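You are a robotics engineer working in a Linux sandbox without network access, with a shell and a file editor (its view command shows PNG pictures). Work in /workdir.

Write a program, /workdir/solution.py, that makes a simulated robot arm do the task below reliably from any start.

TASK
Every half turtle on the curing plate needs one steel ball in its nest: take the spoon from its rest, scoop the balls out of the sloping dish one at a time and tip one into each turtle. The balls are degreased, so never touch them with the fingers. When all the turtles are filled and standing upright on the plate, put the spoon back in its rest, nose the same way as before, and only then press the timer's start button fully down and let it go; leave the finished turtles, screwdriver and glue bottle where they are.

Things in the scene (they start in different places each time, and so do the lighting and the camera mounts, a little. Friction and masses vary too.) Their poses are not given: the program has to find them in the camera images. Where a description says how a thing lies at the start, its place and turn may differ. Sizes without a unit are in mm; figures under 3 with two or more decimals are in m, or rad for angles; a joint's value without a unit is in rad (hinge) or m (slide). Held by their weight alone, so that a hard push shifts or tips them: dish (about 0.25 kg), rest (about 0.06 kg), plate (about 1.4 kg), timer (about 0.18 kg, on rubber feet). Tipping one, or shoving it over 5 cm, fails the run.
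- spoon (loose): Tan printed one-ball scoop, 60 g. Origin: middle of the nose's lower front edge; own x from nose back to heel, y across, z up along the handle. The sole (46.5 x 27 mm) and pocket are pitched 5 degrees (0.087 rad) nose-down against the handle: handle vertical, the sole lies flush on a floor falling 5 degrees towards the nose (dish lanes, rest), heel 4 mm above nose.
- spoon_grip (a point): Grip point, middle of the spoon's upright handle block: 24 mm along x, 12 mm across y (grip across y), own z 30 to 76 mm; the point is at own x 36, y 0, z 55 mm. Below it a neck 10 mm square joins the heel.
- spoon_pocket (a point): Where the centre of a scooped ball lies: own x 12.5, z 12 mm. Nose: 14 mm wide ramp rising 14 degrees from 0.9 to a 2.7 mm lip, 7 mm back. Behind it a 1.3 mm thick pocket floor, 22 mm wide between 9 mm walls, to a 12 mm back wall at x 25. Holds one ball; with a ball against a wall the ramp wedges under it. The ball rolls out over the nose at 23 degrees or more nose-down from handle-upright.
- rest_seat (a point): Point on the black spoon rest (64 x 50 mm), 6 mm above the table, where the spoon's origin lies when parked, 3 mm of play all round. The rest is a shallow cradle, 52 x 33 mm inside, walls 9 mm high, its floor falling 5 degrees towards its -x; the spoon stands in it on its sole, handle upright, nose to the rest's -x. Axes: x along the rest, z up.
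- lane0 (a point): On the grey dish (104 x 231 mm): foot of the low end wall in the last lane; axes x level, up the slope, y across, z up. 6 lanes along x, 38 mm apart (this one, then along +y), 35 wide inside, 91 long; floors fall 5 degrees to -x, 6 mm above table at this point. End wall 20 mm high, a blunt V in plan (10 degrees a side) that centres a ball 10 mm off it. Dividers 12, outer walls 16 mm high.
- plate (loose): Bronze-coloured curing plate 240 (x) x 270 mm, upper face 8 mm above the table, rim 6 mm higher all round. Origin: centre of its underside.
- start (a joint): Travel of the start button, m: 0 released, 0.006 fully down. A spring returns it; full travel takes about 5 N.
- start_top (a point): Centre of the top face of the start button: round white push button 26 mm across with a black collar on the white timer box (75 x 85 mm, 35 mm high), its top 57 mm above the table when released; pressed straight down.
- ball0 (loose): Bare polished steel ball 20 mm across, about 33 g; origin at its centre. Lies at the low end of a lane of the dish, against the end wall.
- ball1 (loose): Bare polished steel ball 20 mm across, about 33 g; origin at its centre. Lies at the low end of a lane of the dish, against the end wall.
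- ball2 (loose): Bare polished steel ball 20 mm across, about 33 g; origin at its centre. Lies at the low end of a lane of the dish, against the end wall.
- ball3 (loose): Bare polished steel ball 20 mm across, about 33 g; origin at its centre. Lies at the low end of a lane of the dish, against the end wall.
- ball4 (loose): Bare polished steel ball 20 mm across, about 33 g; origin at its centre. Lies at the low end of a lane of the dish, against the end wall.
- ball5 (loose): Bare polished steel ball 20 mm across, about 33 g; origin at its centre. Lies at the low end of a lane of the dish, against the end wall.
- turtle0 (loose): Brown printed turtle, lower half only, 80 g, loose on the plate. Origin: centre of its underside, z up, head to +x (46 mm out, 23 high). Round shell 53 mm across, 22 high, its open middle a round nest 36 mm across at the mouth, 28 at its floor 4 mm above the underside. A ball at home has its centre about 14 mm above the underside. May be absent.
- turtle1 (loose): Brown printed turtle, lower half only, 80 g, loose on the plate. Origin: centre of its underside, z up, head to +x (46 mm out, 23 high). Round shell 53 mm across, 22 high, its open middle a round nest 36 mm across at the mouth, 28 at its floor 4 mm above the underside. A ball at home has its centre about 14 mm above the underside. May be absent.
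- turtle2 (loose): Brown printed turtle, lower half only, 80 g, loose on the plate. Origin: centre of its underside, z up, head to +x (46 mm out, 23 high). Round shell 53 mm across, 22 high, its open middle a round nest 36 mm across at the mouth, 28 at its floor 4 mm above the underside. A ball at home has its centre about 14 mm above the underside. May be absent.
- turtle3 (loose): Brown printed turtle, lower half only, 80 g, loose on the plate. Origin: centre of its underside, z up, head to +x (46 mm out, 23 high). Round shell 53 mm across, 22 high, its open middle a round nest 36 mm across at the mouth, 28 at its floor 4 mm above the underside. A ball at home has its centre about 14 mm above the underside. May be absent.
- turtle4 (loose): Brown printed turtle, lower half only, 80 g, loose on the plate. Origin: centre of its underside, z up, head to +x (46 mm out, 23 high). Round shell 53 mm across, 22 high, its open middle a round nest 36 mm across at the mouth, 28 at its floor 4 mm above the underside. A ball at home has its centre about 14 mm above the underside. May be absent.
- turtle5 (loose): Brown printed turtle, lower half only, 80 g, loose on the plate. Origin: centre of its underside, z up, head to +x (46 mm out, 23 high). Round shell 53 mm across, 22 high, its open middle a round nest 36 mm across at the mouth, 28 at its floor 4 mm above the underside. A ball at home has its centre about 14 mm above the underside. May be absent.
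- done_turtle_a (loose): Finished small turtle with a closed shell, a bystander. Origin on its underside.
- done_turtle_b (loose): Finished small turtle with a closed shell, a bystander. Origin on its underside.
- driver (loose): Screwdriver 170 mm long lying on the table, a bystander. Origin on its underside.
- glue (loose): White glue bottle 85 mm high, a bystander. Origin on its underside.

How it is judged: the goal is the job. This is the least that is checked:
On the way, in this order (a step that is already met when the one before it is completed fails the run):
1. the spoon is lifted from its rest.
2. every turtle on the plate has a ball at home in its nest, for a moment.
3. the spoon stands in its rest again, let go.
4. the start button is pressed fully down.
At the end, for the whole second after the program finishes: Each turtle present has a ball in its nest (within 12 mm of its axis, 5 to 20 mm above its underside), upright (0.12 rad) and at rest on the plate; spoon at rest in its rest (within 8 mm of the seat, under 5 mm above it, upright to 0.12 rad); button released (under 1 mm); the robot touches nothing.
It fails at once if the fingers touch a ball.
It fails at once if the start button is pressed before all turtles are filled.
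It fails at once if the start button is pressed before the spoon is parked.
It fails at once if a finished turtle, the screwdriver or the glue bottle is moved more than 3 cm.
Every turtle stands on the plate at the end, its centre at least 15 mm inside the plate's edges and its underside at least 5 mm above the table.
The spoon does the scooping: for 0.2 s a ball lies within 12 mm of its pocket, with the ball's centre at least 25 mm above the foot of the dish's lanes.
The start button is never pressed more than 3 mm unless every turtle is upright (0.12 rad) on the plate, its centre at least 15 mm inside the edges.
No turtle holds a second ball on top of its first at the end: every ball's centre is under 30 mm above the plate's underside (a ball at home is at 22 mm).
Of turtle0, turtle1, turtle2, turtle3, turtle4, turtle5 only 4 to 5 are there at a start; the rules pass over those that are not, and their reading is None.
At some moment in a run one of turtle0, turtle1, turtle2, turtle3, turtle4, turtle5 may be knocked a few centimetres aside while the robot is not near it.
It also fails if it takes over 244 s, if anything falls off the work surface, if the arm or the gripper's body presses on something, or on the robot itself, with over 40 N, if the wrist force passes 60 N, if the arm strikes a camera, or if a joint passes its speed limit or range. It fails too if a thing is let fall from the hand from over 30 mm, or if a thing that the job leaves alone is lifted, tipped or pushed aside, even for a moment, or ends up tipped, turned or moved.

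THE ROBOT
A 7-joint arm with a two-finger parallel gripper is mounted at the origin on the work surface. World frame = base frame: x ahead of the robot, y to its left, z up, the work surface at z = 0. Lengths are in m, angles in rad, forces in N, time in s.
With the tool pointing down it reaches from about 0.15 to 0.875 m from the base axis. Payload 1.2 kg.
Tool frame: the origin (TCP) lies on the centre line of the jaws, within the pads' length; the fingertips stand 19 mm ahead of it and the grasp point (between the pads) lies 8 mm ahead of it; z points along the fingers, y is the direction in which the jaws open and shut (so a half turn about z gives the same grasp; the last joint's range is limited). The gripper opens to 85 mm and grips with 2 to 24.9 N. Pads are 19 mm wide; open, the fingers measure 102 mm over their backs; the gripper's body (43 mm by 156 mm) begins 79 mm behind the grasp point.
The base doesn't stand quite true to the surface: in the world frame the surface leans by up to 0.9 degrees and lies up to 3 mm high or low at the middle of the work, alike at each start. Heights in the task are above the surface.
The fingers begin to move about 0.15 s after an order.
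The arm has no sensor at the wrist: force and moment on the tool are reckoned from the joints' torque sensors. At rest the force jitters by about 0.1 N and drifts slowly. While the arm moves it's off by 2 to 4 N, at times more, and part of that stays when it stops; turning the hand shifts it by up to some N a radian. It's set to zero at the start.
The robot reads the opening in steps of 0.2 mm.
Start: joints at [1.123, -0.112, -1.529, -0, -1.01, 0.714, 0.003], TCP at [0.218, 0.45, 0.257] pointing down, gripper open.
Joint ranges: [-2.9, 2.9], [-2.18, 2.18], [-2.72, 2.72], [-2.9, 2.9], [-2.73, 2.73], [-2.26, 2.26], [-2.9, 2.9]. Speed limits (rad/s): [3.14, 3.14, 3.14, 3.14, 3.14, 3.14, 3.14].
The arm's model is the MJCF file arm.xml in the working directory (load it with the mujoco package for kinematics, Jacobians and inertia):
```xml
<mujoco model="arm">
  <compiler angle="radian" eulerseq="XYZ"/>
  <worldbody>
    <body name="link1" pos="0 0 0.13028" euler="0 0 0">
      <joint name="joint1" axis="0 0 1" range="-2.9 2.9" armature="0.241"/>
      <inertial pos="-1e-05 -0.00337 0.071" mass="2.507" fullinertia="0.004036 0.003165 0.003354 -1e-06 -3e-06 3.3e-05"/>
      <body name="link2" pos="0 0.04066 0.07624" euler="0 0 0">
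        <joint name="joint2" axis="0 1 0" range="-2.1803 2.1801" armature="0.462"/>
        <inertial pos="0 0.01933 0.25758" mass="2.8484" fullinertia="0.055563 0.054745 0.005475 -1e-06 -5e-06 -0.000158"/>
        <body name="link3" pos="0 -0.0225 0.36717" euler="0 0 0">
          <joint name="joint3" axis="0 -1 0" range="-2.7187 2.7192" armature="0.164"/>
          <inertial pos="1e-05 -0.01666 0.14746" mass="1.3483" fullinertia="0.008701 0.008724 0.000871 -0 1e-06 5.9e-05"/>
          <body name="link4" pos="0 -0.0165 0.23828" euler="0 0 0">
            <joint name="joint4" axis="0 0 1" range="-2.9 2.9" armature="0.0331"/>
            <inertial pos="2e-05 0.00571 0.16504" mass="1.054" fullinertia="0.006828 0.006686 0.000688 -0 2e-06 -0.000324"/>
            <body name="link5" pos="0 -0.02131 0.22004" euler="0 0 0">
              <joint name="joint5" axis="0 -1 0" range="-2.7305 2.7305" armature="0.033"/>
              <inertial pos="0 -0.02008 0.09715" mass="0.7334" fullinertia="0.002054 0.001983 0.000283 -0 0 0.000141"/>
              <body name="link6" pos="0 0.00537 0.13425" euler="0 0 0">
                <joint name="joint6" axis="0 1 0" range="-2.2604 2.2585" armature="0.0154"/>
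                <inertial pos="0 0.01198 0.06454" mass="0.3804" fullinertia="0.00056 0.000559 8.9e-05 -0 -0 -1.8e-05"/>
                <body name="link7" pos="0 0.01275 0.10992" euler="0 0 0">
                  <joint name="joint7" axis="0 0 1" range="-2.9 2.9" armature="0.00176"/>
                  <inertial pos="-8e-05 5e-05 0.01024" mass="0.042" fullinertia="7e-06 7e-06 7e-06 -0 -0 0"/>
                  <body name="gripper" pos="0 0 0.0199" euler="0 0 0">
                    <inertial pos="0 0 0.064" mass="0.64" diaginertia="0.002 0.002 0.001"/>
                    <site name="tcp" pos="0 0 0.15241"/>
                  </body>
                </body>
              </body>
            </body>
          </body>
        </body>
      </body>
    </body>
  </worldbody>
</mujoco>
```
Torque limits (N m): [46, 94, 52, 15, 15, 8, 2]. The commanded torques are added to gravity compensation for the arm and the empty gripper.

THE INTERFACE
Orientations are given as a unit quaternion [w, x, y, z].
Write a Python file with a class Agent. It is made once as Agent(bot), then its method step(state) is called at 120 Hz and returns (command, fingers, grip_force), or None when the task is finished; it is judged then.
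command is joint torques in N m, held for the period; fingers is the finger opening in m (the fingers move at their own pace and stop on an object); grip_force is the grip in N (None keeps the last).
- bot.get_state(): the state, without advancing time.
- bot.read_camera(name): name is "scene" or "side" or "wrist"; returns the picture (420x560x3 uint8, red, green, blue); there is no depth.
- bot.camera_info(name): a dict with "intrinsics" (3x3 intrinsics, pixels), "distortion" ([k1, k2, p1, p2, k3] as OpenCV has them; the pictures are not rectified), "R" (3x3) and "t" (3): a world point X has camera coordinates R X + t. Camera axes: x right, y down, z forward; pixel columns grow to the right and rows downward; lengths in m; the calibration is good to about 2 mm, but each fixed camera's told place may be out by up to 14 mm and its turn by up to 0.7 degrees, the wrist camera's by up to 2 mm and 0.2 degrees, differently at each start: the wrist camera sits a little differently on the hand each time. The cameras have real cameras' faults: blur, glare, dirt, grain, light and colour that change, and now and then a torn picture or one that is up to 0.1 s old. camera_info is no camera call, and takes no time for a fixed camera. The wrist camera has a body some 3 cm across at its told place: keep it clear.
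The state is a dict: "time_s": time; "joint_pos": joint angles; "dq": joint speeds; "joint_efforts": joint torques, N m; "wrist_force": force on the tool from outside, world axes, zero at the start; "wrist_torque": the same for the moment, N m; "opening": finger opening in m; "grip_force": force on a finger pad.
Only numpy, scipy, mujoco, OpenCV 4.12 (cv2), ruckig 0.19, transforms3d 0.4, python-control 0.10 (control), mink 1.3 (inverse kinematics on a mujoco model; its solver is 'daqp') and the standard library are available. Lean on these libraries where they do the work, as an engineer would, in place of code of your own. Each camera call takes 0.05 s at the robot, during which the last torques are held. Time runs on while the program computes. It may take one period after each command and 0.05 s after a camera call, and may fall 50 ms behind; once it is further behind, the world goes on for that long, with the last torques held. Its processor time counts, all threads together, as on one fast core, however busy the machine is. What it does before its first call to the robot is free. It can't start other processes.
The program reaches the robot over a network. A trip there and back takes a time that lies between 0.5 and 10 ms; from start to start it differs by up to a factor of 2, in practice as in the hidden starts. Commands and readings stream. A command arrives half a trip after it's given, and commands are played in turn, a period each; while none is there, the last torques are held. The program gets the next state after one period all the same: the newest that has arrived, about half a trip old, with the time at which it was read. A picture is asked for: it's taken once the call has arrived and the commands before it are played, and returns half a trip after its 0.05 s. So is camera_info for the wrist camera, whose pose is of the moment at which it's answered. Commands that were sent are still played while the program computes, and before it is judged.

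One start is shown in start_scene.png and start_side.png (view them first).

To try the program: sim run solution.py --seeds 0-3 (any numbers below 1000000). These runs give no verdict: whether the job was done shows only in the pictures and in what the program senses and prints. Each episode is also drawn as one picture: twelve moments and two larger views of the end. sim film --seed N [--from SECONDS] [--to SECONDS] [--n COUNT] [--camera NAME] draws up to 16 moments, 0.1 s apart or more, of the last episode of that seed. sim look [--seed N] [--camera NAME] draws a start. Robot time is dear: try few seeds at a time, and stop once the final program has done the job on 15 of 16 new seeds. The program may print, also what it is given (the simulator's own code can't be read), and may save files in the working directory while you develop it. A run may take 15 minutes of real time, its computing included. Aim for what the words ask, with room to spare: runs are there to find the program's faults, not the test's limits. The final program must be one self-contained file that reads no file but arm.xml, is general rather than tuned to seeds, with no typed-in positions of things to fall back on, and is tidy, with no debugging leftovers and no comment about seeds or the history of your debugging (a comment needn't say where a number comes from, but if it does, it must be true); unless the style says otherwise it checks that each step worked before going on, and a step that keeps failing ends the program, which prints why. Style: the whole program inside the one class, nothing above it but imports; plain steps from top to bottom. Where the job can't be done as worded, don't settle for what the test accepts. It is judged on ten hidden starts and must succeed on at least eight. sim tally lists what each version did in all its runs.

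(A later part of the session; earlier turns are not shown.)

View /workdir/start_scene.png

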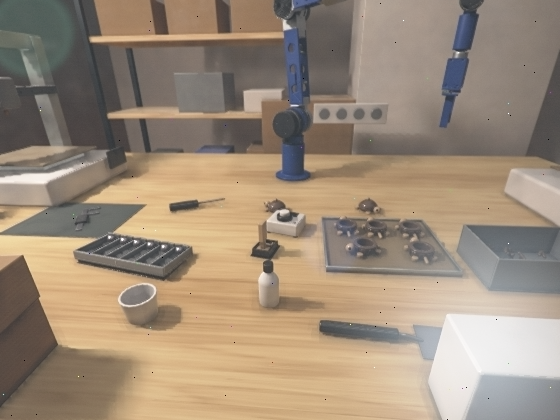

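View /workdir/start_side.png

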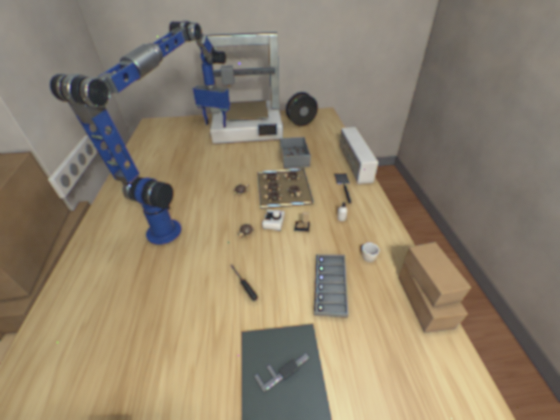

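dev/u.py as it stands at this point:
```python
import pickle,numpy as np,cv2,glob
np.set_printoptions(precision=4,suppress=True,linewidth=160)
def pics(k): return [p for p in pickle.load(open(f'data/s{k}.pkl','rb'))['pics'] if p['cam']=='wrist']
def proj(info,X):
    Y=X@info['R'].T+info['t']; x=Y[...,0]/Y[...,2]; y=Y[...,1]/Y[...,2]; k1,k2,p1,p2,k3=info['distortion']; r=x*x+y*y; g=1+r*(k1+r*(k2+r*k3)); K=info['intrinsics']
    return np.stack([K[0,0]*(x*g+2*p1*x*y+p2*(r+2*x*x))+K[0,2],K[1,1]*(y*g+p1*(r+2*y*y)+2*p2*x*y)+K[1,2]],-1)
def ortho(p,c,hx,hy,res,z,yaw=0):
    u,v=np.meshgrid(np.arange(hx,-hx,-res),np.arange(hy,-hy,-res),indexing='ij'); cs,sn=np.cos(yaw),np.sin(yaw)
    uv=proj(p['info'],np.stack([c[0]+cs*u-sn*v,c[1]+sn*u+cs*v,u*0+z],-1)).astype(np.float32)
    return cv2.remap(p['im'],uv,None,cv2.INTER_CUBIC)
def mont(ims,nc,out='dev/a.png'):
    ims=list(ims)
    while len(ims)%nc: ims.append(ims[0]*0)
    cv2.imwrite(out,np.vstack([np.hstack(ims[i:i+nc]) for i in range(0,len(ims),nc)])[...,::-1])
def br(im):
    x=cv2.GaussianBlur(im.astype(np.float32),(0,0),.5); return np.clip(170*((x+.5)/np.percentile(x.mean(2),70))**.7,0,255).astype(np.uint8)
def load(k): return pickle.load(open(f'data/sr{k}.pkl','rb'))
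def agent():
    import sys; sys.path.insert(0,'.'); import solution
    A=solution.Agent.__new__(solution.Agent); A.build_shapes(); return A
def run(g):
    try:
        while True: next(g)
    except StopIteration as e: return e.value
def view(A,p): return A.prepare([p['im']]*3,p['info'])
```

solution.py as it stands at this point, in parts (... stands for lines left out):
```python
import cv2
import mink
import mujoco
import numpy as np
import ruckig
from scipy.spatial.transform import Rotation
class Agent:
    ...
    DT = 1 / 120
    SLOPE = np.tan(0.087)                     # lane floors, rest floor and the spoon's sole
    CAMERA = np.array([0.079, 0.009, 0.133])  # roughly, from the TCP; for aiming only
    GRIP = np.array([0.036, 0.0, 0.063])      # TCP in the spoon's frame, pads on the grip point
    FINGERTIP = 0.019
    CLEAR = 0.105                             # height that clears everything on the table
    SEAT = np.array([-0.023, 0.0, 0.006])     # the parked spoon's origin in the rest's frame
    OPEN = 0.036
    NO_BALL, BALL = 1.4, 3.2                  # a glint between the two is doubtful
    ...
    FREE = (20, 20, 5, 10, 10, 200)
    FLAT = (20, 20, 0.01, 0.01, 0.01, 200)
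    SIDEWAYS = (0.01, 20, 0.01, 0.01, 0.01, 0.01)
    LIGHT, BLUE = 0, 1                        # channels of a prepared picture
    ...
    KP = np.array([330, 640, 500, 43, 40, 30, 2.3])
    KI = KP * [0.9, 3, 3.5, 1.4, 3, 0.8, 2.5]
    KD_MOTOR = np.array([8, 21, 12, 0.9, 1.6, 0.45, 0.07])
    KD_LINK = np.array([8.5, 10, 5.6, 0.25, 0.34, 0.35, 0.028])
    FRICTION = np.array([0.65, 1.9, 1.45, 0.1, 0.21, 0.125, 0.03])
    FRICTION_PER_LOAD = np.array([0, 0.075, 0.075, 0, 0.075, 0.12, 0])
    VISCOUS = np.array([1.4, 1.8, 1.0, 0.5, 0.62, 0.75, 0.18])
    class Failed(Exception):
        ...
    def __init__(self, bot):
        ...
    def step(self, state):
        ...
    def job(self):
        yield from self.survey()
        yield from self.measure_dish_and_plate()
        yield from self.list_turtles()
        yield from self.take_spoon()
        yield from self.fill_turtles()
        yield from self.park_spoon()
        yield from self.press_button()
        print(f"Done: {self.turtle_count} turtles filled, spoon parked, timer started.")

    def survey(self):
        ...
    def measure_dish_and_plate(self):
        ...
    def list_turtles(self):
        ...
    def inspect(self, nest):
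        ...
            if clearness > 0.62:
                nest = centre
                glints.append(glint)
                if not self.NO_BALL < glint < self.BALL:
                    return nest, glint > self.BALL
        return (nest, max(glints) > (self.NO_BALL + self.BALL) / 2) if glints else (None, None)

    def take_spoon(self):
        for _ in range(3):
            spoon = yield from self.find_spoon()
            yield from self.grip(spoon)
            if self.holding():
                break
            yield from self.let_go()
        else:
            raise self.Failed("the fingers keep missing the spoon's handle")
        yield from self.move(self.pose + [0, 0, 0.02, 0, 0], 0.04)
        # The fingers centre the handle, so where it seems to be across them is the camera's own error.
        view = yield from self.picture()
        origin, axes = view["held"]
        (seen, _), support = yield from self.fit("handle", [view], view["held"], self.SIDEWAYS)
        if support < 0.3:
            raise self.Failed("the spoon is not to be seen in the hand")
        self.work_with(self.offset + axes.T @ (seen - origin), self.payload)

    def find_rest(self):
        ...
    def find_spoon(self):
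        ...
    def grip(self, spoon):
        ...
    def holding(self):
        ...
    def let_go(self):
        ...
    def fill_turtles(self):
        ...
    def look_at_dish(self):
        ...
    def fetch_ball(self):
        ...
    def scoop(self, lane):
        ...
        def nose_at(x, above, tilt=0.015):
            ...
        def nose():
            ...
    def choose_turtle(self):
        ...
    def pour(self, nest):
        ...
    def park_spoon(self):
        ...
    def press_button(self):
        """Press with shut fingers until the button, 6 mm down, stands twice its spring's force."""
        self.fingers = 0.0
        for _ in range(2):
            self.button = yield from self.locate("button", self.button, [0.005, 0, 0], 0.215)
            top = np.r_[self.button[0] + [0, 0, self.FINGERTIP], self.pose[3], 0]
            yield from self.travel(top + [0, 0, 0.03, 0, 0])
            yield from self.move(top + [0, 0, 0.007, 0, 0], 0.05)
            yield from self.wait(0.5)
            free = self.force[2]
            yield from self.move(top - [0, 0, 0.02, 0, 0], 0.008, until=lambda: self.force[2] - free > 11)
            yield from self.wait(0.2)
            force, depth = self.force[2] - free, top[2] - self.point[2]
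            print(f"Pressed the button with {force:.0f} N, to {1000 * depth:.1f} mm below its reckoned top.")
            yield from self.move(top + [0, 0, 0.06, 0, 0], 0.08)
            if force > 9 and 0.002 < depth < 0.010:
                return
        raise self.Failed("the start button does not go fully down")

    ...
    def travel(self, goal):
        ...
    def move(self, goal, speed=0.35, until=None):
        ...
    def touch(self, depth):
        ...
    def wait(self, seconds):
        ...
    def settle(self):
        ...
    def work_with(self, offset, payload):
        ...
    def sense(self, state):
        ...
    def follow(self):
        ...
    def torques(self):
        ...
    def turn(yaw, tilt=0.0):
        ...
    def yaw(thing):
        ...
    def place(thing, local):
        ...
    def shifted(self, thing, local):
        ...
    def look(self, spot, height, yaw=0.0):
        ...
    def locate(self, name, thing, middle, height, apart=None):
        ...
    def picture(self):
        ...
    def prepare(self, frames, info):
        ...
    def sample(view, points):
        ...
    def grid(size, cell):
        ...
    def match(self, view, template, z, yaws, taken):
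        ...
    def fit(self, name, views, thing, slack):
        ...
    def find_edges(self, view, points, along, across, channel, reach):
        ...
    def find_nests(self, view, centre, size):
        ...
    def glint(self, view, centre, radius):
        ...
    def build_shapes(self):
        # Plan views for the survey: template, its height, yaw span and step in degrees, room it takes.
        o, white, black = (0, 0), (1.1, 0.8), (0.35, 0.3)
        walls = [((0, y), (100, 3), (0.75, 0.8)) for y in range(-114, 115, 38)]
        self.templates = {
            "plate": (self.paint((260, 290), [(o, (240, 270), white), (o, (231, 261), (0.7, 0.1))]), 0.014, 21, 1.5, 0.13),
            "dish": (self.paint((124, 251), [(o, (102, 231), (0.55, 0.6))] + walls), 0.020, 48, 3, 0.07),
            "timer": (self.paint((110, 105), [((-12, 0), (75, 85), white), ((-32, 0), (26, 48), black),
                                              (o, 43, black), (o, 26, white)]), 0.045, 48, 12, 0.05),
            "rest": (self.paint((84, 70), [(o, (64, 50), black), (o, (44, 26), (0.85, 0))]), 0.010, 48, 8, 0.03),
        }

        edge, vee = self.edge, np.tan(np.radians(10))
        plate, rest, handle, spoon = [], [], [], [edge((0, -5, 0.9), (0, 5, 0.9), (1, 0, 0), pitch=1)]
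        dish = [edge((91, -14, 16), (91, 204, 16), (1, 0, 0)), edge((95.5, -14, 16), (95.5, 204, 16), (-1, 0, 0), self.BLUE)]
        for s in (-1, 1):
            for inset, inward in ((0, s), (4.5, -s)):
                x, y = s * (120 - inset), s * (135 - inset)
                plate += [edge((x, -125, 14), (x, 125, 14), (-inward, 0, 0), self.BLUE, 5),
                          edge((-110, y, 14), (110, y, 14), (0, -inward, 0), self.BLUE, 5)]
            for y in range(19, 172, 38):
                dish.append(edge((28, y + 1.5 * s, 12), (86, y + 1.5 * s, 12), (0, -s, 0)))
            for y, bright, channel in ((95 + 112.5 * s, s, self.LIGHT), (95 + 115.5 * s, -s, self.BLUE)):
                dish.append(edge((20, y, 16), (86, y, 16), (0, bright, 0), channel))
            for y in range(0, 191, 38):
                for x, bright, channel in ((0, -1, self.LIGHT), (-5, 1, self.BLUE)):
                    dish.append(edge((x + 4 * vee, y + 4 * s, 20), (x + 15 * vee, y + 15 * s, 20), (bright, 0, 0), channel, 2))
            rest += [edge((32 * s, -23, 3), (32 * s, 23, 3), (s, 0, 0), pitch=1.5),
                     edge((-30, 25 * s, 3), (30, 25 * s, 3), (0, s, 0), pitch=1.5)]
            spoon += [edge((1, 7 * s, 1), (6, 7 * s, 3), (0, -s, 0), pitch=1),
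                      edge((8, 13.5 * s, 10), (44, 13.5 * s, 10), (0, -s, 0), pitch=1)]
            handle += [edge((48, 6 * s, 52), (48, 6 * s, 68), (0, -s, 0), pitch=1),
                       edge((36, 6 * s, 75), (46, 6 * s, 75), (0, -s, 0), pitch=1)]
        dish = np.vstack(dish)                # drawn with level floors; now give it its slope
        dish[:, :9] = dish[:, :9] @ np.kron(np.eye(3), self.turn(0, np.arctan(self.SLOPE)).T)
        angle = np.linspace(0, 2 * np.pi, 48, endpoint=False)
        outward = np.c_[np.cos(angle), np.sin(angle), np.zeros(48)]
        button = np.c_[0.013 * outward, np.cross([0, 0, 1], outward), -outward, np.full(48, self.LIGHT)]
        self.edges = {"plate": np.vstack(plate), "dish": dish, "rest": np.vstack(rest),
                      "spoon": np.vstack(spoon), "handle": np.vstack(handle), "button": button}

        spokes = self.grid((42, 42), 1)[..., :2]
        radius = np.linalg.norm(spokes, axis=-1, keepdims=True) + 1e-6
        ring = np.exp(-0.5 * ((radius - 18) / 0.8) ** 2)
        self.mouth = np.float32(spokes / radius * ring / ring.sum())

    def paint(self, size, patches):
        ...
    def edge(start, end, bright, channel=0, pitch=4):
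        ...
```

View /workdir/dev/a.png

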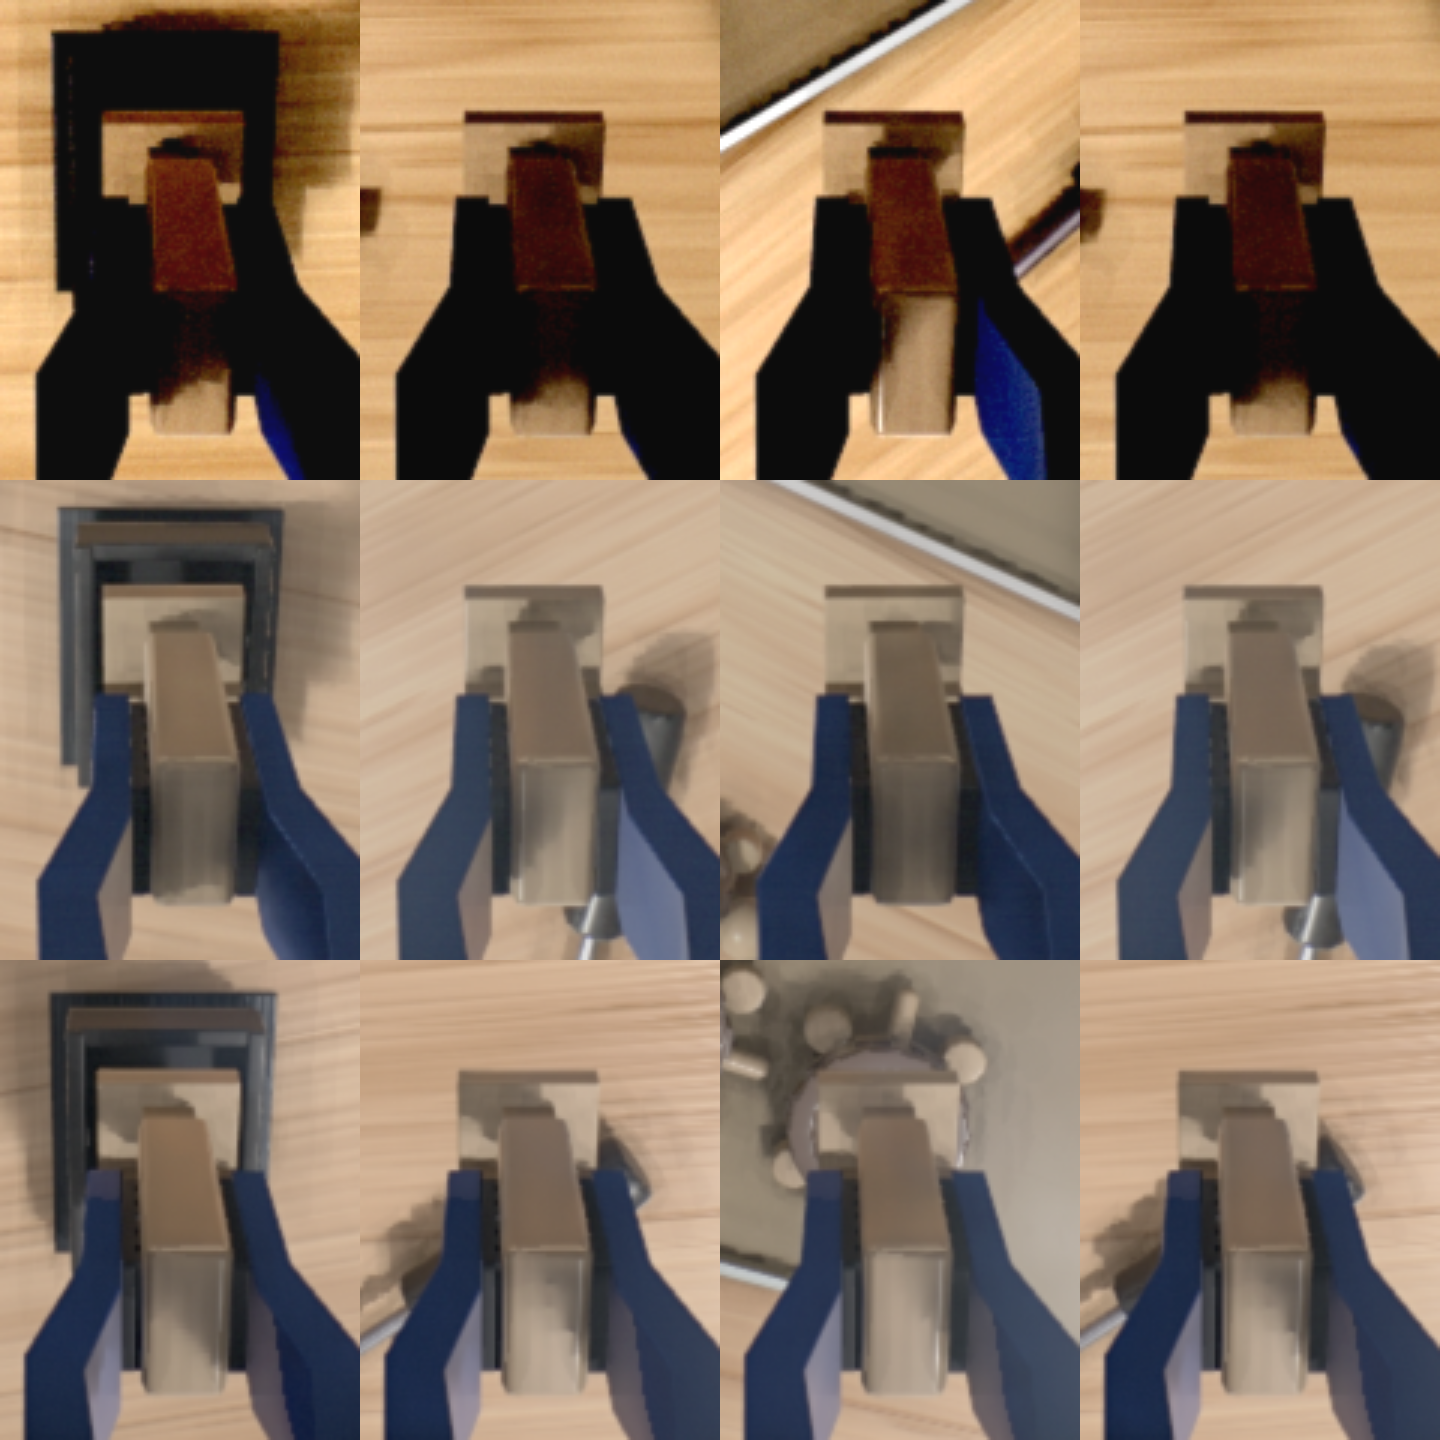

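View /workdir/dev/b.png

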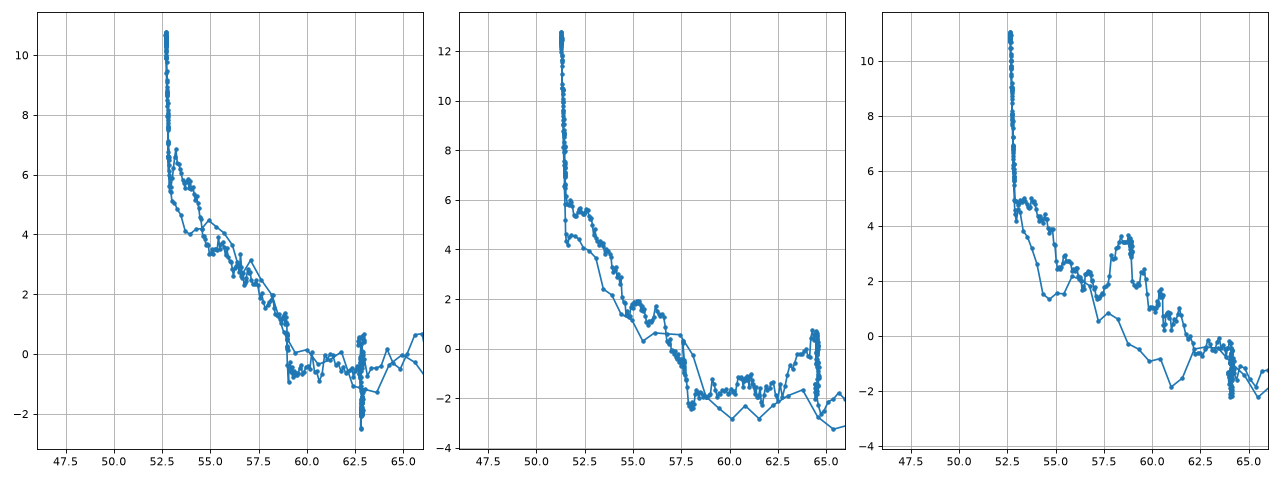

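```bash
cd /workdir; export PYTHONPATH=dev:$PYTHONPATH; python - <<'E'
s=open('solution.py').read()
def rep(a,b):
    global s
    assert s.count(a)==1,(a,s.count(a))
    s=s.replace(a,b)
rep('''            handle += [edge((48, 6 * s, 52), (48, 6 * s, 68), (0, -s, 0), pitch=1),
                       edge((36, 6 * s, 75), (46, 6 * s, 75), (0, -s, 0), pitch=1)]''','''            held += [edge((48, 6 * s, 52), (48, 6 * s, 68), (0, -s, 0), pitch=1),
                     edge((36, 6 * s, 75), (46, 6 * s, 75), (0, -s, 0), pitch=1),
                     edge((35, 13.5 * s, 9), (45, 13.5 * s, 9), (0, -s, 0), pitch=0.4)]''')
rep("plate, rest, handle, spoon","plate, rest, held, spoon")
rep('"handle": np.vstack(handle)','"held spoon": np.vstack(held)')
rep('self.fit("handle"','self.fit("held spoon"')
rep("if support < 0.3:","if support < 0.2:")
rep("centre the handle, so","centre the spoon, so")
rep('''Press with shut fingers until the button, 6 mm down, stands twice its spring's force.''','''Press with shut fingers until the button is on its stop: more force no longer moves it.''')
rep("top + [0, 0, 0.007, 0, 0]","top + [0, 0, 0.008, 0, 0]")
i=s.index("            yield from self.move(top - [0, 0, 0.02"); j=s.index('        raise self.Failed("the start button')
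s=s[:i]+'''            depths = []
            for force in (10, 14):
                yield from self.move(top - [0, 0, 0.02, 0, 0], 0.008, until=lambda: self.force[2] - free > force)
                depths.append(top[2] - self.point[2])
            pressed = self.force[2] - free > 12 and depths[1] - depths[0] < 0.001 and 0 < depths[1] < 0.011
            print(f"The button gave {1000 * (depths[1] - depths[0]):.1f} mm more at {self.force[2] - free:.0f} N.")
            yield from self.move(top + [0, 0, 0.06, 0, 0], 0.08)
            if pressed:
                return
'''+s[j:]
open('solution.py','w').write(s)
E
python -c "
from u import *
A=agent()
for k in (0,1,2,5,6,7,8):
  P=load(k)['pics']; p=[p for p in P if p['who'][0]=='take_spoon'][0]; h=p['info'].get('held') or p['info']['spoon']; v=view(A,p); E=A.edges['held spoon']; o=[]
  for m in (E,E[E[:,2]>.03],E[E[:,2]<.03]):
    A.edges['x']=m; (q,_),s=run(A.fit('x',[v],h,A.SIDEWAYS)); o+=[(h[1].T@(q-h[0]))[1]*1e3,s]
  print(k,np.round(o,2))
"; cat solution.py
```

```text
0 [ 0.    0.94  0.    0.95 -0.02  0.96]
1 [1.86 0.93 1.99 0.89 1.81 0.96]
2 [ 0.15  0.96  0.23  0.98 -0.02  1.  ]
5 [ 0.11  0.59 -0.7   0.3   0.1   0.98]
6 [-0.11  0.93 -0.12  0.88 -0.07  0.94]
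7 [0.98 0.92 1.02 0.96 0.73 0.92]
8 [1.12 0.81 1.11 0.93 0.42 0.37]
import cv2
import mink
import mujoco
import numpy as np
import ruckig
from scipy.spatial.transform import Rotation


class Agent:
    """Scoops a steel ball into every half turtle, parks the spoon and starts the timer.

    The job is the generator job(); each `yield` in it is one control period.
    A pose is [x, y, z, yaw, tilt] of the working point: the TCP, or the spoon's origin
    while the spoon is held. Yaw is the spoon's x (nose to heel); tilt is nose-down.
    Everything is found with the wrist camera. Shapes are in mm, all else in m and rad.
    """

    DT = 1 / 120
    SLOPE = np.tan(0.087)                     # lane floors, rest floor and the spoon's sole
    CAMERA = np.array([0.079, 0.009, 0.133])  # roughly, from the TCP; for aiming only
    GRIP = np.array([0.036, 0.0, 0.063])      # TCP in the spoon's frame, pads on the grip point
    FINGERTIP = 0.019
    CLEAR = 0.105                             # height that clears everything on the table
    SEAT = np.array([-0.023, 0.0, 0.006])     # the parked spoon's origin in the rest's frame
    OPEN = 0.036
    NO_BALL, BALL = 1.4, 3.2                  # a glint between the two is doubtful
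    # How far a fit may move a thing along and about its own axes, in mm and mrad.
    FREE = (20, 20, 5, 10, 10, 200)
    FLAT = (20, 20, 0.01, 0.01, 0.01, 200)
    SIDEWAYS = (0.01, 20, 0.01, 0.01, 0.01, 0.01)
    LIGHT, BLUE = 0, 1                        # channels of a prepared picture

    # The joints have play and friction: damp both motor and link speed, feed friction forward.
    KP = np.array([330, 640, 500, 43, 40, 30, 2.3])
    KI = KP * [0.9, 3, 3.5, 1.4, 3, 0.8, 2.5]
    KD_MOTOR = np.array([8, 21, 12, 0.9, 1.6, 0.45, 0.07])
    KD_LINK = np.array([8.5, 10, 5.6, 0.25, 0.34, 0.35, 0.028])
    FRICTION = np.array([0.65, 1.9, 1.45, 0.1, 0.21, 0.125, 0.03])
    FRICTION_PER_LOAD = np.array([0, 0.075, 0.075, 0, 0.075, 0.12, 0])
    VISCOUS = np.array([1.4, 1.8, 1.0, 0.5, 0.62, 0.75, 0.18])

    class Failed(Exception):
        """A step did not work and the job can't go on."""

    def __init__(self, bot):
        cv2.setNumThreads(1)
        self.bot = bot
        self.model = mujoco.MjModel.from_xml_path("arm.xml")
        self.data = mujoco.MjData(self.model)
        self.reference = mink.Configuration(self.model)
        self.hand_task = mink.FrameTask("tcp", "site", position_cost=1.0, orientation_cost=0.3)
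        self.posture_task = mink.PostureTask(self.model, cost=2e-3 * np.array([0, 1, 1, 0, 1, 1, 0]))
        self.limits = [mink.ConfigurationLimit(self.model)]
        self.build_shapes()

        self.state = bot.get_state()
        self.offset = np.zeros(3)             # working point from the TCP, in the hand's axes
        self.payload = 0.0
        self.fingers = 0.085
        self.integral = np.zeros(7)
        self.force = np.zeros(3)
        self.velocity = np.zeros(3)
        self.jacobian = np.zeros((3, 7))
        self.speed = np.zeros(7)
        self.reference.update(self.state["joint_pos"])
        self.posture_task.set_target(self.state["joint_pos"])
        self.sense(self.state)
        self.pose = np.r_[self.point, np.arctan2(self.hand[1, 0], self.hand[0, 0]), 0]
        for _ in range(5):
            self.follow()
        self.speed = np.zeros(7)

        self.turtle_count = 4                 # at least; list_turtles() counts them
        self.lanes = list(range(6))           # those that still hold a ball
        self.scoop_end = 0.001                # how near the nose goes to a lane's foot
        self.steps = self.job()

    def step(self, state):
        self.sense(state)
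        try:
            if np.linalg.norm(self.force) > 30:
                raise self.Failed("the hand has run into something")
            next(self.steps)
        except StopIteration:
            return None
        except self.Failed as reason:
            print(f"Stopped at {state['time_s']:.1f} s: {reason}")
            return None
        self.follow()
        return self.torques(), self.fingers, 24.0

    # ------------------------------------------------------------------ the job

    def job(self):
        yield from self.survey()
        yield from self.measure_dish_and_plate()
        yield from self.list_turtles()
        yield from self.take_spoon()
        yield from self.fill_turtles()
        yield from self.park_spoon()
        yield from self.press_button()
        print(f"Done: {self.turtle_count} turtles filled, spoon parked, timer started.")

    def survey(self):
        """Find plate, dish, timer and rest roughly, in three pictures from high up."""
        views = []
        for y in (0.25, 0.0, -0.25):
            views.append((yield from self.look([0.64, y, 0.0], height=0.51)))
        found = {}
        for name, (template, z, span, step, radius) in self.templates.items():
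            yaws = np.radians(np.arange(-span, span + 1, step))
            matches = []
            for view in views:
                matches.append((yield from self.match(view, template, z, yaws, found.values())))
            score, centre, yaw = max(matches, key=lambda match: match[0])
            if score < 0.35:
                raise self.Failed(f"the {name} was not found")
            found[name] = (centre, self.turn(yaw), radius)
        self.plate = self.shifted(found["plate"], [0, 0, -0.014])
        self.dish = self.shifted(found["dish"], [-0.044, -0.095, -0.014])
        self.rest = self.shifted(found["rest"], [0, 0, -0.010])
        self.button = self.shifted(found["timer"], [0, 0, 0.012])

    def measure_dish_and_plate(self):
        """Fit both in all six axes. They also give the table's height under the rest and the timer."""
        self.dish = yield from self.locate("dish", self.dish, [0.05, 0.095, 0], 0.27, apart=0.10)
        self.plate = yield from self.locate("plate", self.plate, [0.015, 0, 0], 0.43, apart=0.12)
        planes = (self.plate, self.shifted(self.dish, [0, 0, -0.006]))
        for (point, _), height in ((self.rest, 0.0), (self.button, 0.057)):
            point[2] += height - np.mean([axes[:, 2] @ (point - origin) for origin, axes in planes])

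    def list_turtles(self):
        """Note where the empty turtles stand; whatever is doubtful from above gets a close look."""
        for side in (0, 0.05, -0.05):
            view = yield from self.look(self.place(self.plate, [0.015, side, 0]), 0.43, self.yaw(self.plate))
            turtles = []
            for clearness, nest in (yield from self.find_nests(view, self.place(self.plate, [0, 0, 0.030]), (0.19, 0.22))):
                glint = self.glint(view, nest - [0, 0, 0.002], 0.009)
                if clearness > 0.7 and not self.NO_BALL < glint < self.BALL:
                    turtles.append((nest, glint > self.BALL))
                elif clearness > 0.5:
                    nest, filled = yield from self.inspect(nest)
                    if nest is not None:
                        turtles.append((nest, filled))
            if len(turtles) >= self.turtle_count:
                self.turtle_count = len(turtles)
                self.empty = [nest for nest, filled in turtles if not filled]
                print(f"{len(turtles)} turtles on the plate, {len(self.empty)} of them empty.")
                return
        raise self.Failed("not all turtles can be found on the plate")

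    def inspect(self, nest):
        """Look straight into a nest: (its centre, whether it holds a ball), or Nones if it has gone."""
        yaw, glints = np.arctan2(nest[1], nest[0]), []
        for aside in ([0.01, 0], [0.03, 0.04], [0.01, -0.04]):
            view = yield from self.look(nest + self.turn(yaw) @ [*aside, 0], 0.27, yaw)
            clearness, centre = (yield from self.find_nests(view, nest, (0.03, 0.03)))[0]
            glint = self.glint(view, centre - [0, 0, 0.002], 0.009)
            if clearness < 0.5 and not glints:
                break
            if clearness > 0.62:
                nest = centre
                glints.append(glint)
                if not self.NO_BALL < glint < self.BALL:
                    return nest, glint > self.BALL
        return (nest, max(glints) > (self.NO_BALL + self.BALL) / 2) if glints else (None, None)

    def take_spoon(self):
        for _ in range(3):
            spoon = yield from self.find_spoon()
            yield from self.grip(spoon)
            if self.holding():
                break
            yield from self.let_go()
        else:
            raise self.Failed("the fingers keep missing the spoon's handle")
        yield from self.move(self.pose + [0, 0, 0.02, 0, 0], 0.04)
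        # The fingers centre the spoon, so where it seems to be across them is the camera's own error.
        view = yield from self.picture()
        origin, axes = view["held"]
        (seen, _), support = yield from self.fit("held spoon", [view], view["held"], self.SIDEWAYS)
        if support < 0.2:
            raise self.Failed("the spoon is not to be seen in the hand")
        self.work_with(self.offset + axes.T @ (seen - origin), self.payload)

    def find_rest(self):
        self.rest = yield from self.locate("rest", self.rest, [-0.015, 0, 0], 0.26)

    def find_spoon(self):
        yield from self.find_rest()
        return (yield from self.locate("spoon", self.shifted(self.rest, self.SEAT), [0.008, 0, 0], 0.254))

    def grip(self, spoon):
        self.fingers = self.OPEN
        grip = np.r_[self.place(spoon, self.GRIP), self.yaw(spoon), 0]
        yield from self.travel(grip + [0, 0, 0.055, 0, 0])
        yield from self.move(grip, 0.06)
        yield from self.settle()
        self.fingers = 0.0
        yield from self.wait(1.0)
        self.work_with(self.hand.T @ (spoon[0] - self.point) * [1, 0, 1], payload=0.6)

    def holding(self):
        return 0.010 < self.state["opening"] < 0.014

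    def let_go(self):
        self.fingers = self.OPEN
        self.work_with(np.zeros(3), payload=0.0)
        yield from self.wait(0.8)
        yield from self.move(self.pose + [0, 0, 0.05, 0, 0], 0.08)

    def fill_turtles(self):
        yield from self.look_at_dish()
        while self.empty:
            yield from self.fetch_ball()
            nest = yield from self.choose_turtle()
            yield from self.pour(nest)
            _, filled = yield from self.inspect(nest)
            if not filled:
                print("A ball did not arrive in its nest.")
            if not filled or not self.empty:
                yield from self.list_turtles()

    def look_at_dish(self):
        """Update the dish's place and note how strongly each lane glints where its ball belongs."""
        self.dish = yield from self.locate("dish", self.dish, [0.04, 0.095, 0], 0.30)
        self.lane_glints = [self.glint(self.view, self.place(self.dish, [0.009, 0.038 * lane, 0.019]), 0.007)
                            for lane in range(6)]

    def fetch_ball(self):
        """Scoop in the next lane until it has lost its ball."""
        if not self.lanes:
            raise self.Failed("the dish has no ball left")
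        lane = self.lanes.pop(0)
        with_ball = self.lane_glints[lane]
        for _ in range(3):
            if not self.holding():
                raise self.Failed("the spoon has slipped out of the fingers")
            foot = self.place(self.dish, [0, 0.038 * lane, 0])
            yield from self.scoop(lane)
            yield from self.look_at_dish()
            if self.lane_glints[lane] < 0.5 * with_ball:
                # If the nose nudged the dish, the wall is nearer than reckoned: stop sooner next time.
                nudge = (foot - self.place(self.dish, [0, 0.038 * lane, 0])) @ self.dish[1][:, 0]
                self.scoop_end += np.clip(nudge - 0.0008, 0, 0.0015)
                print(f"Scooped lane {lane}; the dish gave {1000 * nudge:.1f} mm.")
                return
            print(f"The ball is still in lane {lane}.")
            self.scoop_end -= 0.002
        raise self.Failed("the ball will not go into the spoon")

    def scoop(self, lane):
        """Set the spoon down behind the ball, slide it to the end wall and lift it, leaning back."""
        origin, axes = self.shifted(self.dish, [0, 0.038 * lane, 0])

        def nose_at(x, above, tilt=0.015):
            return np.r_[origin + axes @ [x, 0, x * self.SLOPE + above], self.yaw(self.dish), tilt]

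        def nose():
            return axes.T @ (self.point - origin)

        yield from self.travel(nose_at(0.030, 0.030))
        yield from self.move(nose_at(0.030, 0.005), 0.05)
        touched = yield from self.touch(0.012)
        floor = nose()[2] - nose()[0] * self.SLOPE
        if not touched or floor > 0.004:
            raise self.Failed("the spoon did not come down on the lane's floor")
        yield from self.move(nose_at(0.028, floor + 0.0004), 0.02)
        yield from self.move(nose_at(self.scoop_end - 0.006, floor + 0.0004), 0.015,
                             until=lambda: nose()[0] < self.scoop_end)
        yield from self.wait(0.3)
        yield from self.move(nose_at(0.005, floor + 0.007, -0.1), 0.025)
        yield from self.move(nose_at(0.009, 0.030, -0.1), 0.06)

    def choose_turtle(self):
        """The centre of a nest just seen to be empty; if a turtle has been moved, list them anew."""
        for _ in range(3):
            if not self.empty:
                break
            nest, filled = yield from self.inspect(self.empty.pop(0))
            if nest is not None and not filled:
                return nest
            yield from self.list_turtles()
        raise self.Failed("no empty turtle can be found for the ball in the spoon")

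    def pour(self, nest):
        """Bring the nose just over the near side of the mouth and tip the spoon about it."""
        yaw = np.arctan2(nest[1], nest[0])
        nose = nest + self.turn(yaw) @ [0.011, 0, 0.003]
        yield from self.travel(np.r_[nose + [0, 0, 0.025], yaw, 0.15])
        yield from self.move(np.r_[nose + [0, 0, 0.002], yaw, 0.27], 0.04)
        yield from self.move(np.r_[nose, yaw, 0.58], 0.05)
        yield from self.wait(0.5)
        yield from self.move(np.r_[nose + [0, 0, 0.07], yaw, 0.35], 0.2)

    def park_spoon(self):
        for _ in range(2):
            yield from self.find_rest()
            seat = np.r_[self.place(self.rest, self.SEAT), self.yaw(self.rest), 0]
            for _ in range(3):
                yield from self.travel(seat + [0, 0, 0.025, 0, 0])
                yield from self.move(seat + [0, 0, 0.012, 0, 0], 0.04)
                yield from self.settle()
                yield from self.move(seat + [0, 0, 0.005, 0, 0], 0.02)
                if (yield from self.touch(0.012)) and self.point[2] < seat[2] + 0.004:
                    break
< truncated lines 314-410 >
...tion(
            mink.SO3.from_matrix(hand * [-1, 1, -1]), self.pose[:3] - hand @ self.offset))
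        self.last_speed = self.speed
        self.speed = mink.solve_ik(self.reference, [self.hand_task, self.posture_task], self.DT,
                                   "daqp", damping=1e-9, limits=self.limits)
        self.reference.integrate_inplace(self.speed, self.DT)

    def torques(self):
        inertia = np.zeros((7, 7))
        mujoco.mj_fullM(self.model, self.data, inertia)
        error = self.reference.q - self.speed * self.DT - self.state["joint_pos"]
        self.integral += self.KI * error * self.DT
        friction = self.FRICTION + self.FRICTION_PER_LOAD * abs(self.data.qfrc_bias)
        return (1.15 * inertia @ (self.speed - self.last_speed) / self.DT
                + friction * np.tanh(self.speed / 0.004) + self.VISCOUS * self.speed
                + self.payload * self.jacobian[2] + self.KP * error + self.integral
                + self.KD_MOTOR * (self.last_speed - self.state["dq"])
                + self.KD_LINK * (self.last_speed - self.link_speed))

    # ------------------------------------------------------------------ frames: a thing is (origin, axes)

    @staticmethod
    def turn(yaw, tilt=0.0):
        return Rotation.from_euler("ZY", [yaw, -tilt]).as_matrix()

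    @staticmethod
    def yaw(thing):
        return np.arctan2(thing[1][1, 0], thing[1][0, 0])

    @staticmethod
    def place(thing, local):
        return thing[0] + thing[1] @ local

    def shifted(self, thing, local):
        return self.place(thing, local), thing[1]

    # ------------------------------------------------------------------ vision

    def look(self, spot, height, yaw=0.0):
        """Take a picture with the camera at a height above a spot."""
        goal = np.add(spot, [0, 0, height]) + self.turn(yaw) @ (self.offset - self.CAMERA)
        yield from self.travel(np.r_[goal, yaw, 0])
        return (yield from self.picture())

    def locate(self, name, thing, middle, height, apart=None):
        """Fit a thing from above its middle: on the level from one picture, or freely from two apart."""
        for retry in ([0, 0, 0], [0.02, 0.01, 0], [0.03, -0.01, 0.02]):
            views = []
            for side in (apart / 2, -apart / 2) if apart else (0,):
                spot = self.place(thing, np.add(middle, retry) + [0, side, 0])
                views.append((yield from self.look(spot, height, self.yaw(thing))))
            fitted, support = yield from self.fit(name, views, thing, self.FREE if apart else self.FLAT)
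            if support > (0.25 if name == "plate" else 0.45):
                return fitted
            thing = fitted if support > 0.2 else thing
        raise self.Failed(f"the {name} cannot be made out from close by")

    def picture(self):
        """The median of three frames, which outvotes a torn one, with the camera's pose."""
        yield from self.settle()
        frames = []
        for count in range(3):
            frames.append(self.bot.read_camera("wrist"))
            yield
            if count == 0:
                info = dict(self.bot.camera_info("wrist"), held=(self.point, self.hand))
            yield from self.wait(0.025)
        self.view = self.prepare(frames, info)
        return self.view

    def prepare(self, frames, info):
        """Scale the colours to the table's and keep two channels: lightness and blueness."""
        a, b, c = frames
        raw = np.maximum(np.minimum(a, b), np.minimum(np.maximum(a, b), c))
        raw = cv2.GaussianBlur(raw.astype(np.float32), (0, 0), 0.6) + 1.5
        table = np.percentile(raw[:260:4, ::4].reshape(-1, 3), 70, axis=0).astype(np.float32)
        image = cv2.transform(cv2.pow(raw / table, 0.6), np.float32([[0.45, 0.4, 0.15], [-2, 0, 2]]))
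        return dict(info, image=image, eye=-info["R"].T @ info["t"])

    @staticmethod
    def sample(view, points):
        """What the picture shows at a two-dimensional array of world points."""
        seen = (points @ view["R"].T + view["t"]).astype(np.float32)
        x, y = seen[..., 0] / seen[..., 2], seen[..., 1] / seen[..., 2]
        k1, k2, p1, p2, k3 = view["distortion"].tolist()
        (fx, _, cx), (_, fy, cy), _ = view["intrinsics"].tolist()
        r2 = np.minimum(x * x + y * y, 1.2)
        radial = 1 + r2 * (k1 + r2 * (k2 + r2 * k3))
        u = fx * (x * radial + 2 * p1 * x * y + p2 * (r2 + 2 * x * x)) + cx
        v = fy * (y * radial + 2 * p2 * x * y + p1 * (r2 + 2 * y * y)) + cy
        return cv2.remap(view["image"], u, v, cv2.INTER_LINEAR, borderMode=cv2.BORDER_REPLICATE)

    @staticmethod
    def grid(size, cell):
        """Level points about the origin; rows run with x, columns with y."""
        ticks = [np.arange(-round(side / 2 / cell), round(side / 2 / cell) + 1) * cell for side in size]
        x, y = np.meshgrid(*ticks, indexing="ij")
        return np.stack([x, y, np.zeros(x.shape)], axis=-1)

    def match(self, view, template, z, yaws, taken):
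        """Best (score, centre, yaw) of a template in a plan view, away from things already found."""
        cell = 0.002
        centre = np.array([view["eye"][0] - 0.07, view["eye"][1], z])
        grid = self.grid((0.52, 0.64), cell)
        plan = np.clip(self.sample(view, centre + grid), -0.1, 1.1)
        middle = (np.array(plan.shape[1::-1]) - 1) / 2
        rows, columns = (np.array(template.shape[:2]) - 1) // 2
        best = (-1.0, centre, 0.0)
        for yaw in yaws:
            warp = cv2.getRotationMatrix2D(middle, -np.degrees(yaw), 1)
            turned = cv2.warpAffine(plan, warp, plan.shape[1::-1], borderMode=cv2.BORDER_REPLICATE)
            score = cv2.matchTemplate(turned, template, cv2.TM_CCOEFF_NORMED)
            for other, _, radius in taken:
                x, y, _ = self.turn(yaw).T @ (other - centre) / cell
                cv2.circle(score, (round(y + middle[0] - columns), round(x + middle[1] - rows)),
                           round(radius / cell), -1, -1)
            _, top, _, (column, row) = cv2.minMaxLoc(score)
            if top > best[0]:
                best = (top, centre + self.turn(yaw) @ grid[row + rows, column + columns], yaw)
            yield from self.wait(2 * self.DT)
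        return best

    def fit(self, name, views, thing, slack):
        """Pull a thing's edges onto those in the pictures: (the thing there, share of its edges found)."""
        edges = self.edges[name]
        middle = edges[:, :3].mean(axis=0)
        channel = edges[:, 9].astype(int)
        centre, axes = self.place(thing, middle), thing[1]
        own = np.kron(np.eye(2), axes)
        stiffness, moved = own @ np.diag((2 / np.array(slack)) ** 2) @ own.T, np.zeros(6)
        for reach in (0.006, 0.005, 0.004, 0.003, 0.002, 0.0015, 0.0015):
            arm, along, across = (edges[:, :3] - middle) @ axes.T, edges[:, 3:6] @ axes.T, edges[:, 6:9] @ axes.T
            rows, gaps, weights = [], [], []
            for view in views:
                shift, weight = self.find_edges(view, centre + arm, along, across, channel, reach)
                normal = np.cross(along, centre + arm - view["eye"])
                normal /= np.linalg.norm(normal, axis=1, keepdims=True)
                rows.append(np.c_[normal, np.cross(arm, normal)])
                gaps.append(shift * np.sum(normal * across, axis=1))
                weights.append(weight)
                yield
            rows, gaps, weights = np.vstack(rows), np.concatenate(gaps), np.concatenate(weights)
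            change = np.zeros(6)
            for scale in (1, 0.5, 0.25, 0.2):
                weighted = rows.T * weights / (1 + ((gaps - rows @ change) / (scale * reach)) ** 2)
                change = np.linalg.solve(weighted @ rows + stiffness, weighted @ gaps - stiffness @ moved)
            moved += change
            centre, axes = centre + change[:3], Rotation.from_rotvec(change[3:]).as_matrix() @ axes
        support = np.mean((weights > 0.25) & (abs(gaps - rows @ change) < 0.0007))
        return (centre - axes @ middle, axes), support

    def find_edges(self, view, points, along, across, channel, reach):
        """For each point, how far across the picture's edge lies, and how clear it is (0 to 1)."""
        pitch, each = 0.00025, np.arange(len(points))
        steps = np.arange(-reach - 2 * pitch, reach + 2.5 * pitch, pitch)
        lines = points[:, None] + steps[:, None] * across[:, None]
        profile = sum(self.sample(view, lines + side * along[:, None]) for side in (-0.0007, 0, 0.0007)) / 3
        rise = profile[each, 2:, channel] - profile[each, :-2, channel]
        peak = np.argmax(rise[:, 1:-1] * np.exp(-0.5 * (steps[2:-2] / reach) ** 2), axis=1) + 1
        before, top, after = rise[each, peak - 1], rise[each, peak], rise[each, peak + 1]
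        fraction = np.clip(0.5 * (after - before) / np.maximum(2 * top - before - after, 1e-6), -1, 1)
        return steps[peak + 1] + pitch * fraction, np.clip(top / 0.03, 0, 1) ** 2 * (top >= np.maximum(before, after))

    def find_nests(self, view, centre, size):
        """(clearness, centre) of the likeliest nest mouths about a point: 36 mm rings, darker inside."""
        border = len(self.mouth) // 2
        points = centre + self.grid(np.add(size, 0.002 * border), 0.001) @ self.plate[1].T
        light = cv2.GaussianBlur(self.sample(view, points)[..., self.LIGHT], (0, 0), 0.8)
        slope = np.stack(np.gradient(light), axis=-1)
        slope /= np.linalg.norm(slope, axis=-1, keepdims=True) + 0.006
        score = cv2.matchTemplate(slope, self.mouth, cv2.TM_CCORR)
        yield from self.wait(2 * self.DT)
        found = []
        for _ in range(5):
            _, top, _, (column, row) = cv2.minMaxLoc(score)
            found.append((top, points[row + border, column + border]))
            cv2.circle(score, (column, row), 48, 0, -1)
        return found

    def glint(self, view, centre, radius):
        """Strength of the brightest round spot near a point: a steel ball mirrors the lamps."""
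        grid = self.grid((0.04, 0.04), 0.001)
        plan = cv2.GaussianBlur(self.sample(view, centre + grid) @ np.float32([1, 0.5]), (0, 0), 2.0)
        (xx, xy), (_, yy) = (np.gradient(slope) for slope in np.gradient(plan))
        roundness = -(xx + yy) / 2 - np.hypot((xx - yy) / 2, xy)
        return 100 * roundness[np.linalg.norm(grid, axis=-1) <= radius].max()

    # ------------------------------------------------------------------ shapes, in mm

    def build_shapes(self):
        # Plan views for the survey: template, its height, yaw span and step in degrees, room it takes.
        o, white, black = (0, 0), (1.1, 0.8), (0.35, 0.3)
        walls = [((0, y), (100, 3), (0.75, 0.8)) for y in range(-114, 115, 38)]
        self.templates = {
            "plate": (self.paint((260, 290), [(o, (240, 270), white), (o, (231, 261), (0.7, 0.1))]), 0.014, 21, 1.5, 0.13),
            "dish": (self.paint((124, 251), [(o, (102, 231), (0.55, 0.6))] + walls), 0.020, 48, 3, 0.07),
            "timer": (self.paint((110, 105), [((-12, 0), (75, 85), white), ((-32, 0), (26, 48), black),
                                              (o, 43, black), (o, 26, white)]), 0.045, 48, 12, 0.05),
            "rest": (self.paint((84, 70), [(o, (64, 50), black), (o, (44, 26), (0.85, 0))]), 0.010, 48, 8, 0.03),
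        }

        edge, vee = self.edge, np.tan(np.radians(10))
        plate, rest, held, spoon = [], [], [], [edge((0, -5, 0.9), (0, 5, 0.9), (1, 0, 0), pitch=1)]
        dish = [edge((91, -14, 16), (91, 204, 16), (1, 0, 0)), edge((95.5, -14, 16), (95.5, 204, 16), (-1, 0, 0), self.BLUE)]
        for s in (-1, 1):
            for inset, inward in ((0, s), (4.5, -s)):
                x, y = s * (120 - inset), s * (135 - inset)
                plate += [edge((x, -125, 14), (x, 125, 14), (-inward, 0, 0), self.BLUE, 5),
                          edge((-110, y, 14), (110, y, 14), (0, -inward, 0), self.BLUE, 5)]
            for y in range(19, 172, 38):
                dish.append(edge((28, y + 1.5 * s, 12), (86, y + 1.5 * s, 12), (0, -s, 0)))
            for y, bright, channel in ((95 + 112.5 * s, s, self.LIGHT), (95 + 115.5 * s, -s, self.BLUE)):
                dish.append(edge((20, y, 16), (86, y, 16), (0, bright, 0), channel))
            for y in range(0, 191, 38):
                for x, bright, channel in ((0, -1, self.LIGHT), (-5, 1, self.BLUE)):
                    dish.append(edge((x + 4 * vee, y + 4 * s, 20), (x + 15 * vee, y + 15 * s, 20), (bright, 0, 0), channel, 2))
            rest += [edge((32 * s, -23, 3), (32 * s, 23, 3), (s, 0, 0), pitch=1.5),
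                     edge((-30, 25 * s, 3), (30, 25 * s, 3), (0, s, 0), pitch=1.5)]
            spoon += [edge((1, 7 * s, 1), (6, 7 * s, 3), (0, -s, 0), pitch=1),
                      edge((8, 13.5 * s, 10), (44, 13.5 * s, 10), (0, -s, 0), pitch=1)]
            held += [edge((48, 6 * s, 52), (48, 6 * s, 68), (0, -s, 0), pitch=1),
                     edge((36, 6 * s, 75), (46, 6 * s, 75), (0, -s, 0), pitch=1),
                     edge((35, 13.5 * s, 9), (45, 13.5 * s, 9), (0, -s, 0), pitch=0.4)]
        dish = np.vstack(dish)                # drawn with level floors; now give it its slope
        dish[:, :9] = dish[:, :9] @ np.kron(np.eye(3), self.turn(0, np.arctan(self.SLOPE)).T)
        angle = np.linspace(0, 2 * np.pi, 48, endpoint=False)
        outward = np.c_[np.cos(angle), np.sin(angle), np.zeros(48)]
        button = np.c_[0.013 * outward, np.cross([0, 0, 1], outward), -outward, np.full(48, self.LIGHT)]
        self.edges = {"plate": np.vstack(plate), "dish": dish, "rest": np.vstack(rest),
                      "spoon": np.vstack(spoon), "held spoon": np.vstack(held), "button": button}

        spokes = self.grid((42, 42), 1)[..., :2]
        radius = np.linalg.norm(spokes, axis=-1, keepdims=True) + 1e-6
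        ring = np.exp(-0.5 * ((radius - 18) / 0.8) ** 2)
        self.mouth = np.float32(spokes / radius * ring / ring.sum())

    def paint(self, size, patches):
        """A template of (centre, rectangle or diameter, colour) patches on the table's colour."""
        points = self.grid(size, 2)[..., :2]
        template = np.full(points.shape, (1, 0), np.float32)
        for centre, shape, colour in patches:
            away = 2 * abs(points - centre)
            template[np.linalg.norm(away, axis=-1) <= shape if np.isscalar(shape) else (away <= shape).all(axis=-1)] = colour
        return cv2.GaussianBlur(template, (0, 0), 0.7)

    @staticmethod
    def edge(start, end, bright, channel=0, pitch=4):
        """Rows of [point, direction along, direction to the brighter side, channel] on a straight edge."""
        along = np.subtract(end, start, dtype=float)
        points = np.linspace(start, end, int(np.linalg.norm(along) / pitch) + 1) / 1000
        along /= np.linalg.norm(along)
        across = bright - along * (along @ bright)
        return np.c_[points, np.tile(np.r_[along, across / np.linalg.norm(across), channel], (len(points), 1))]
```

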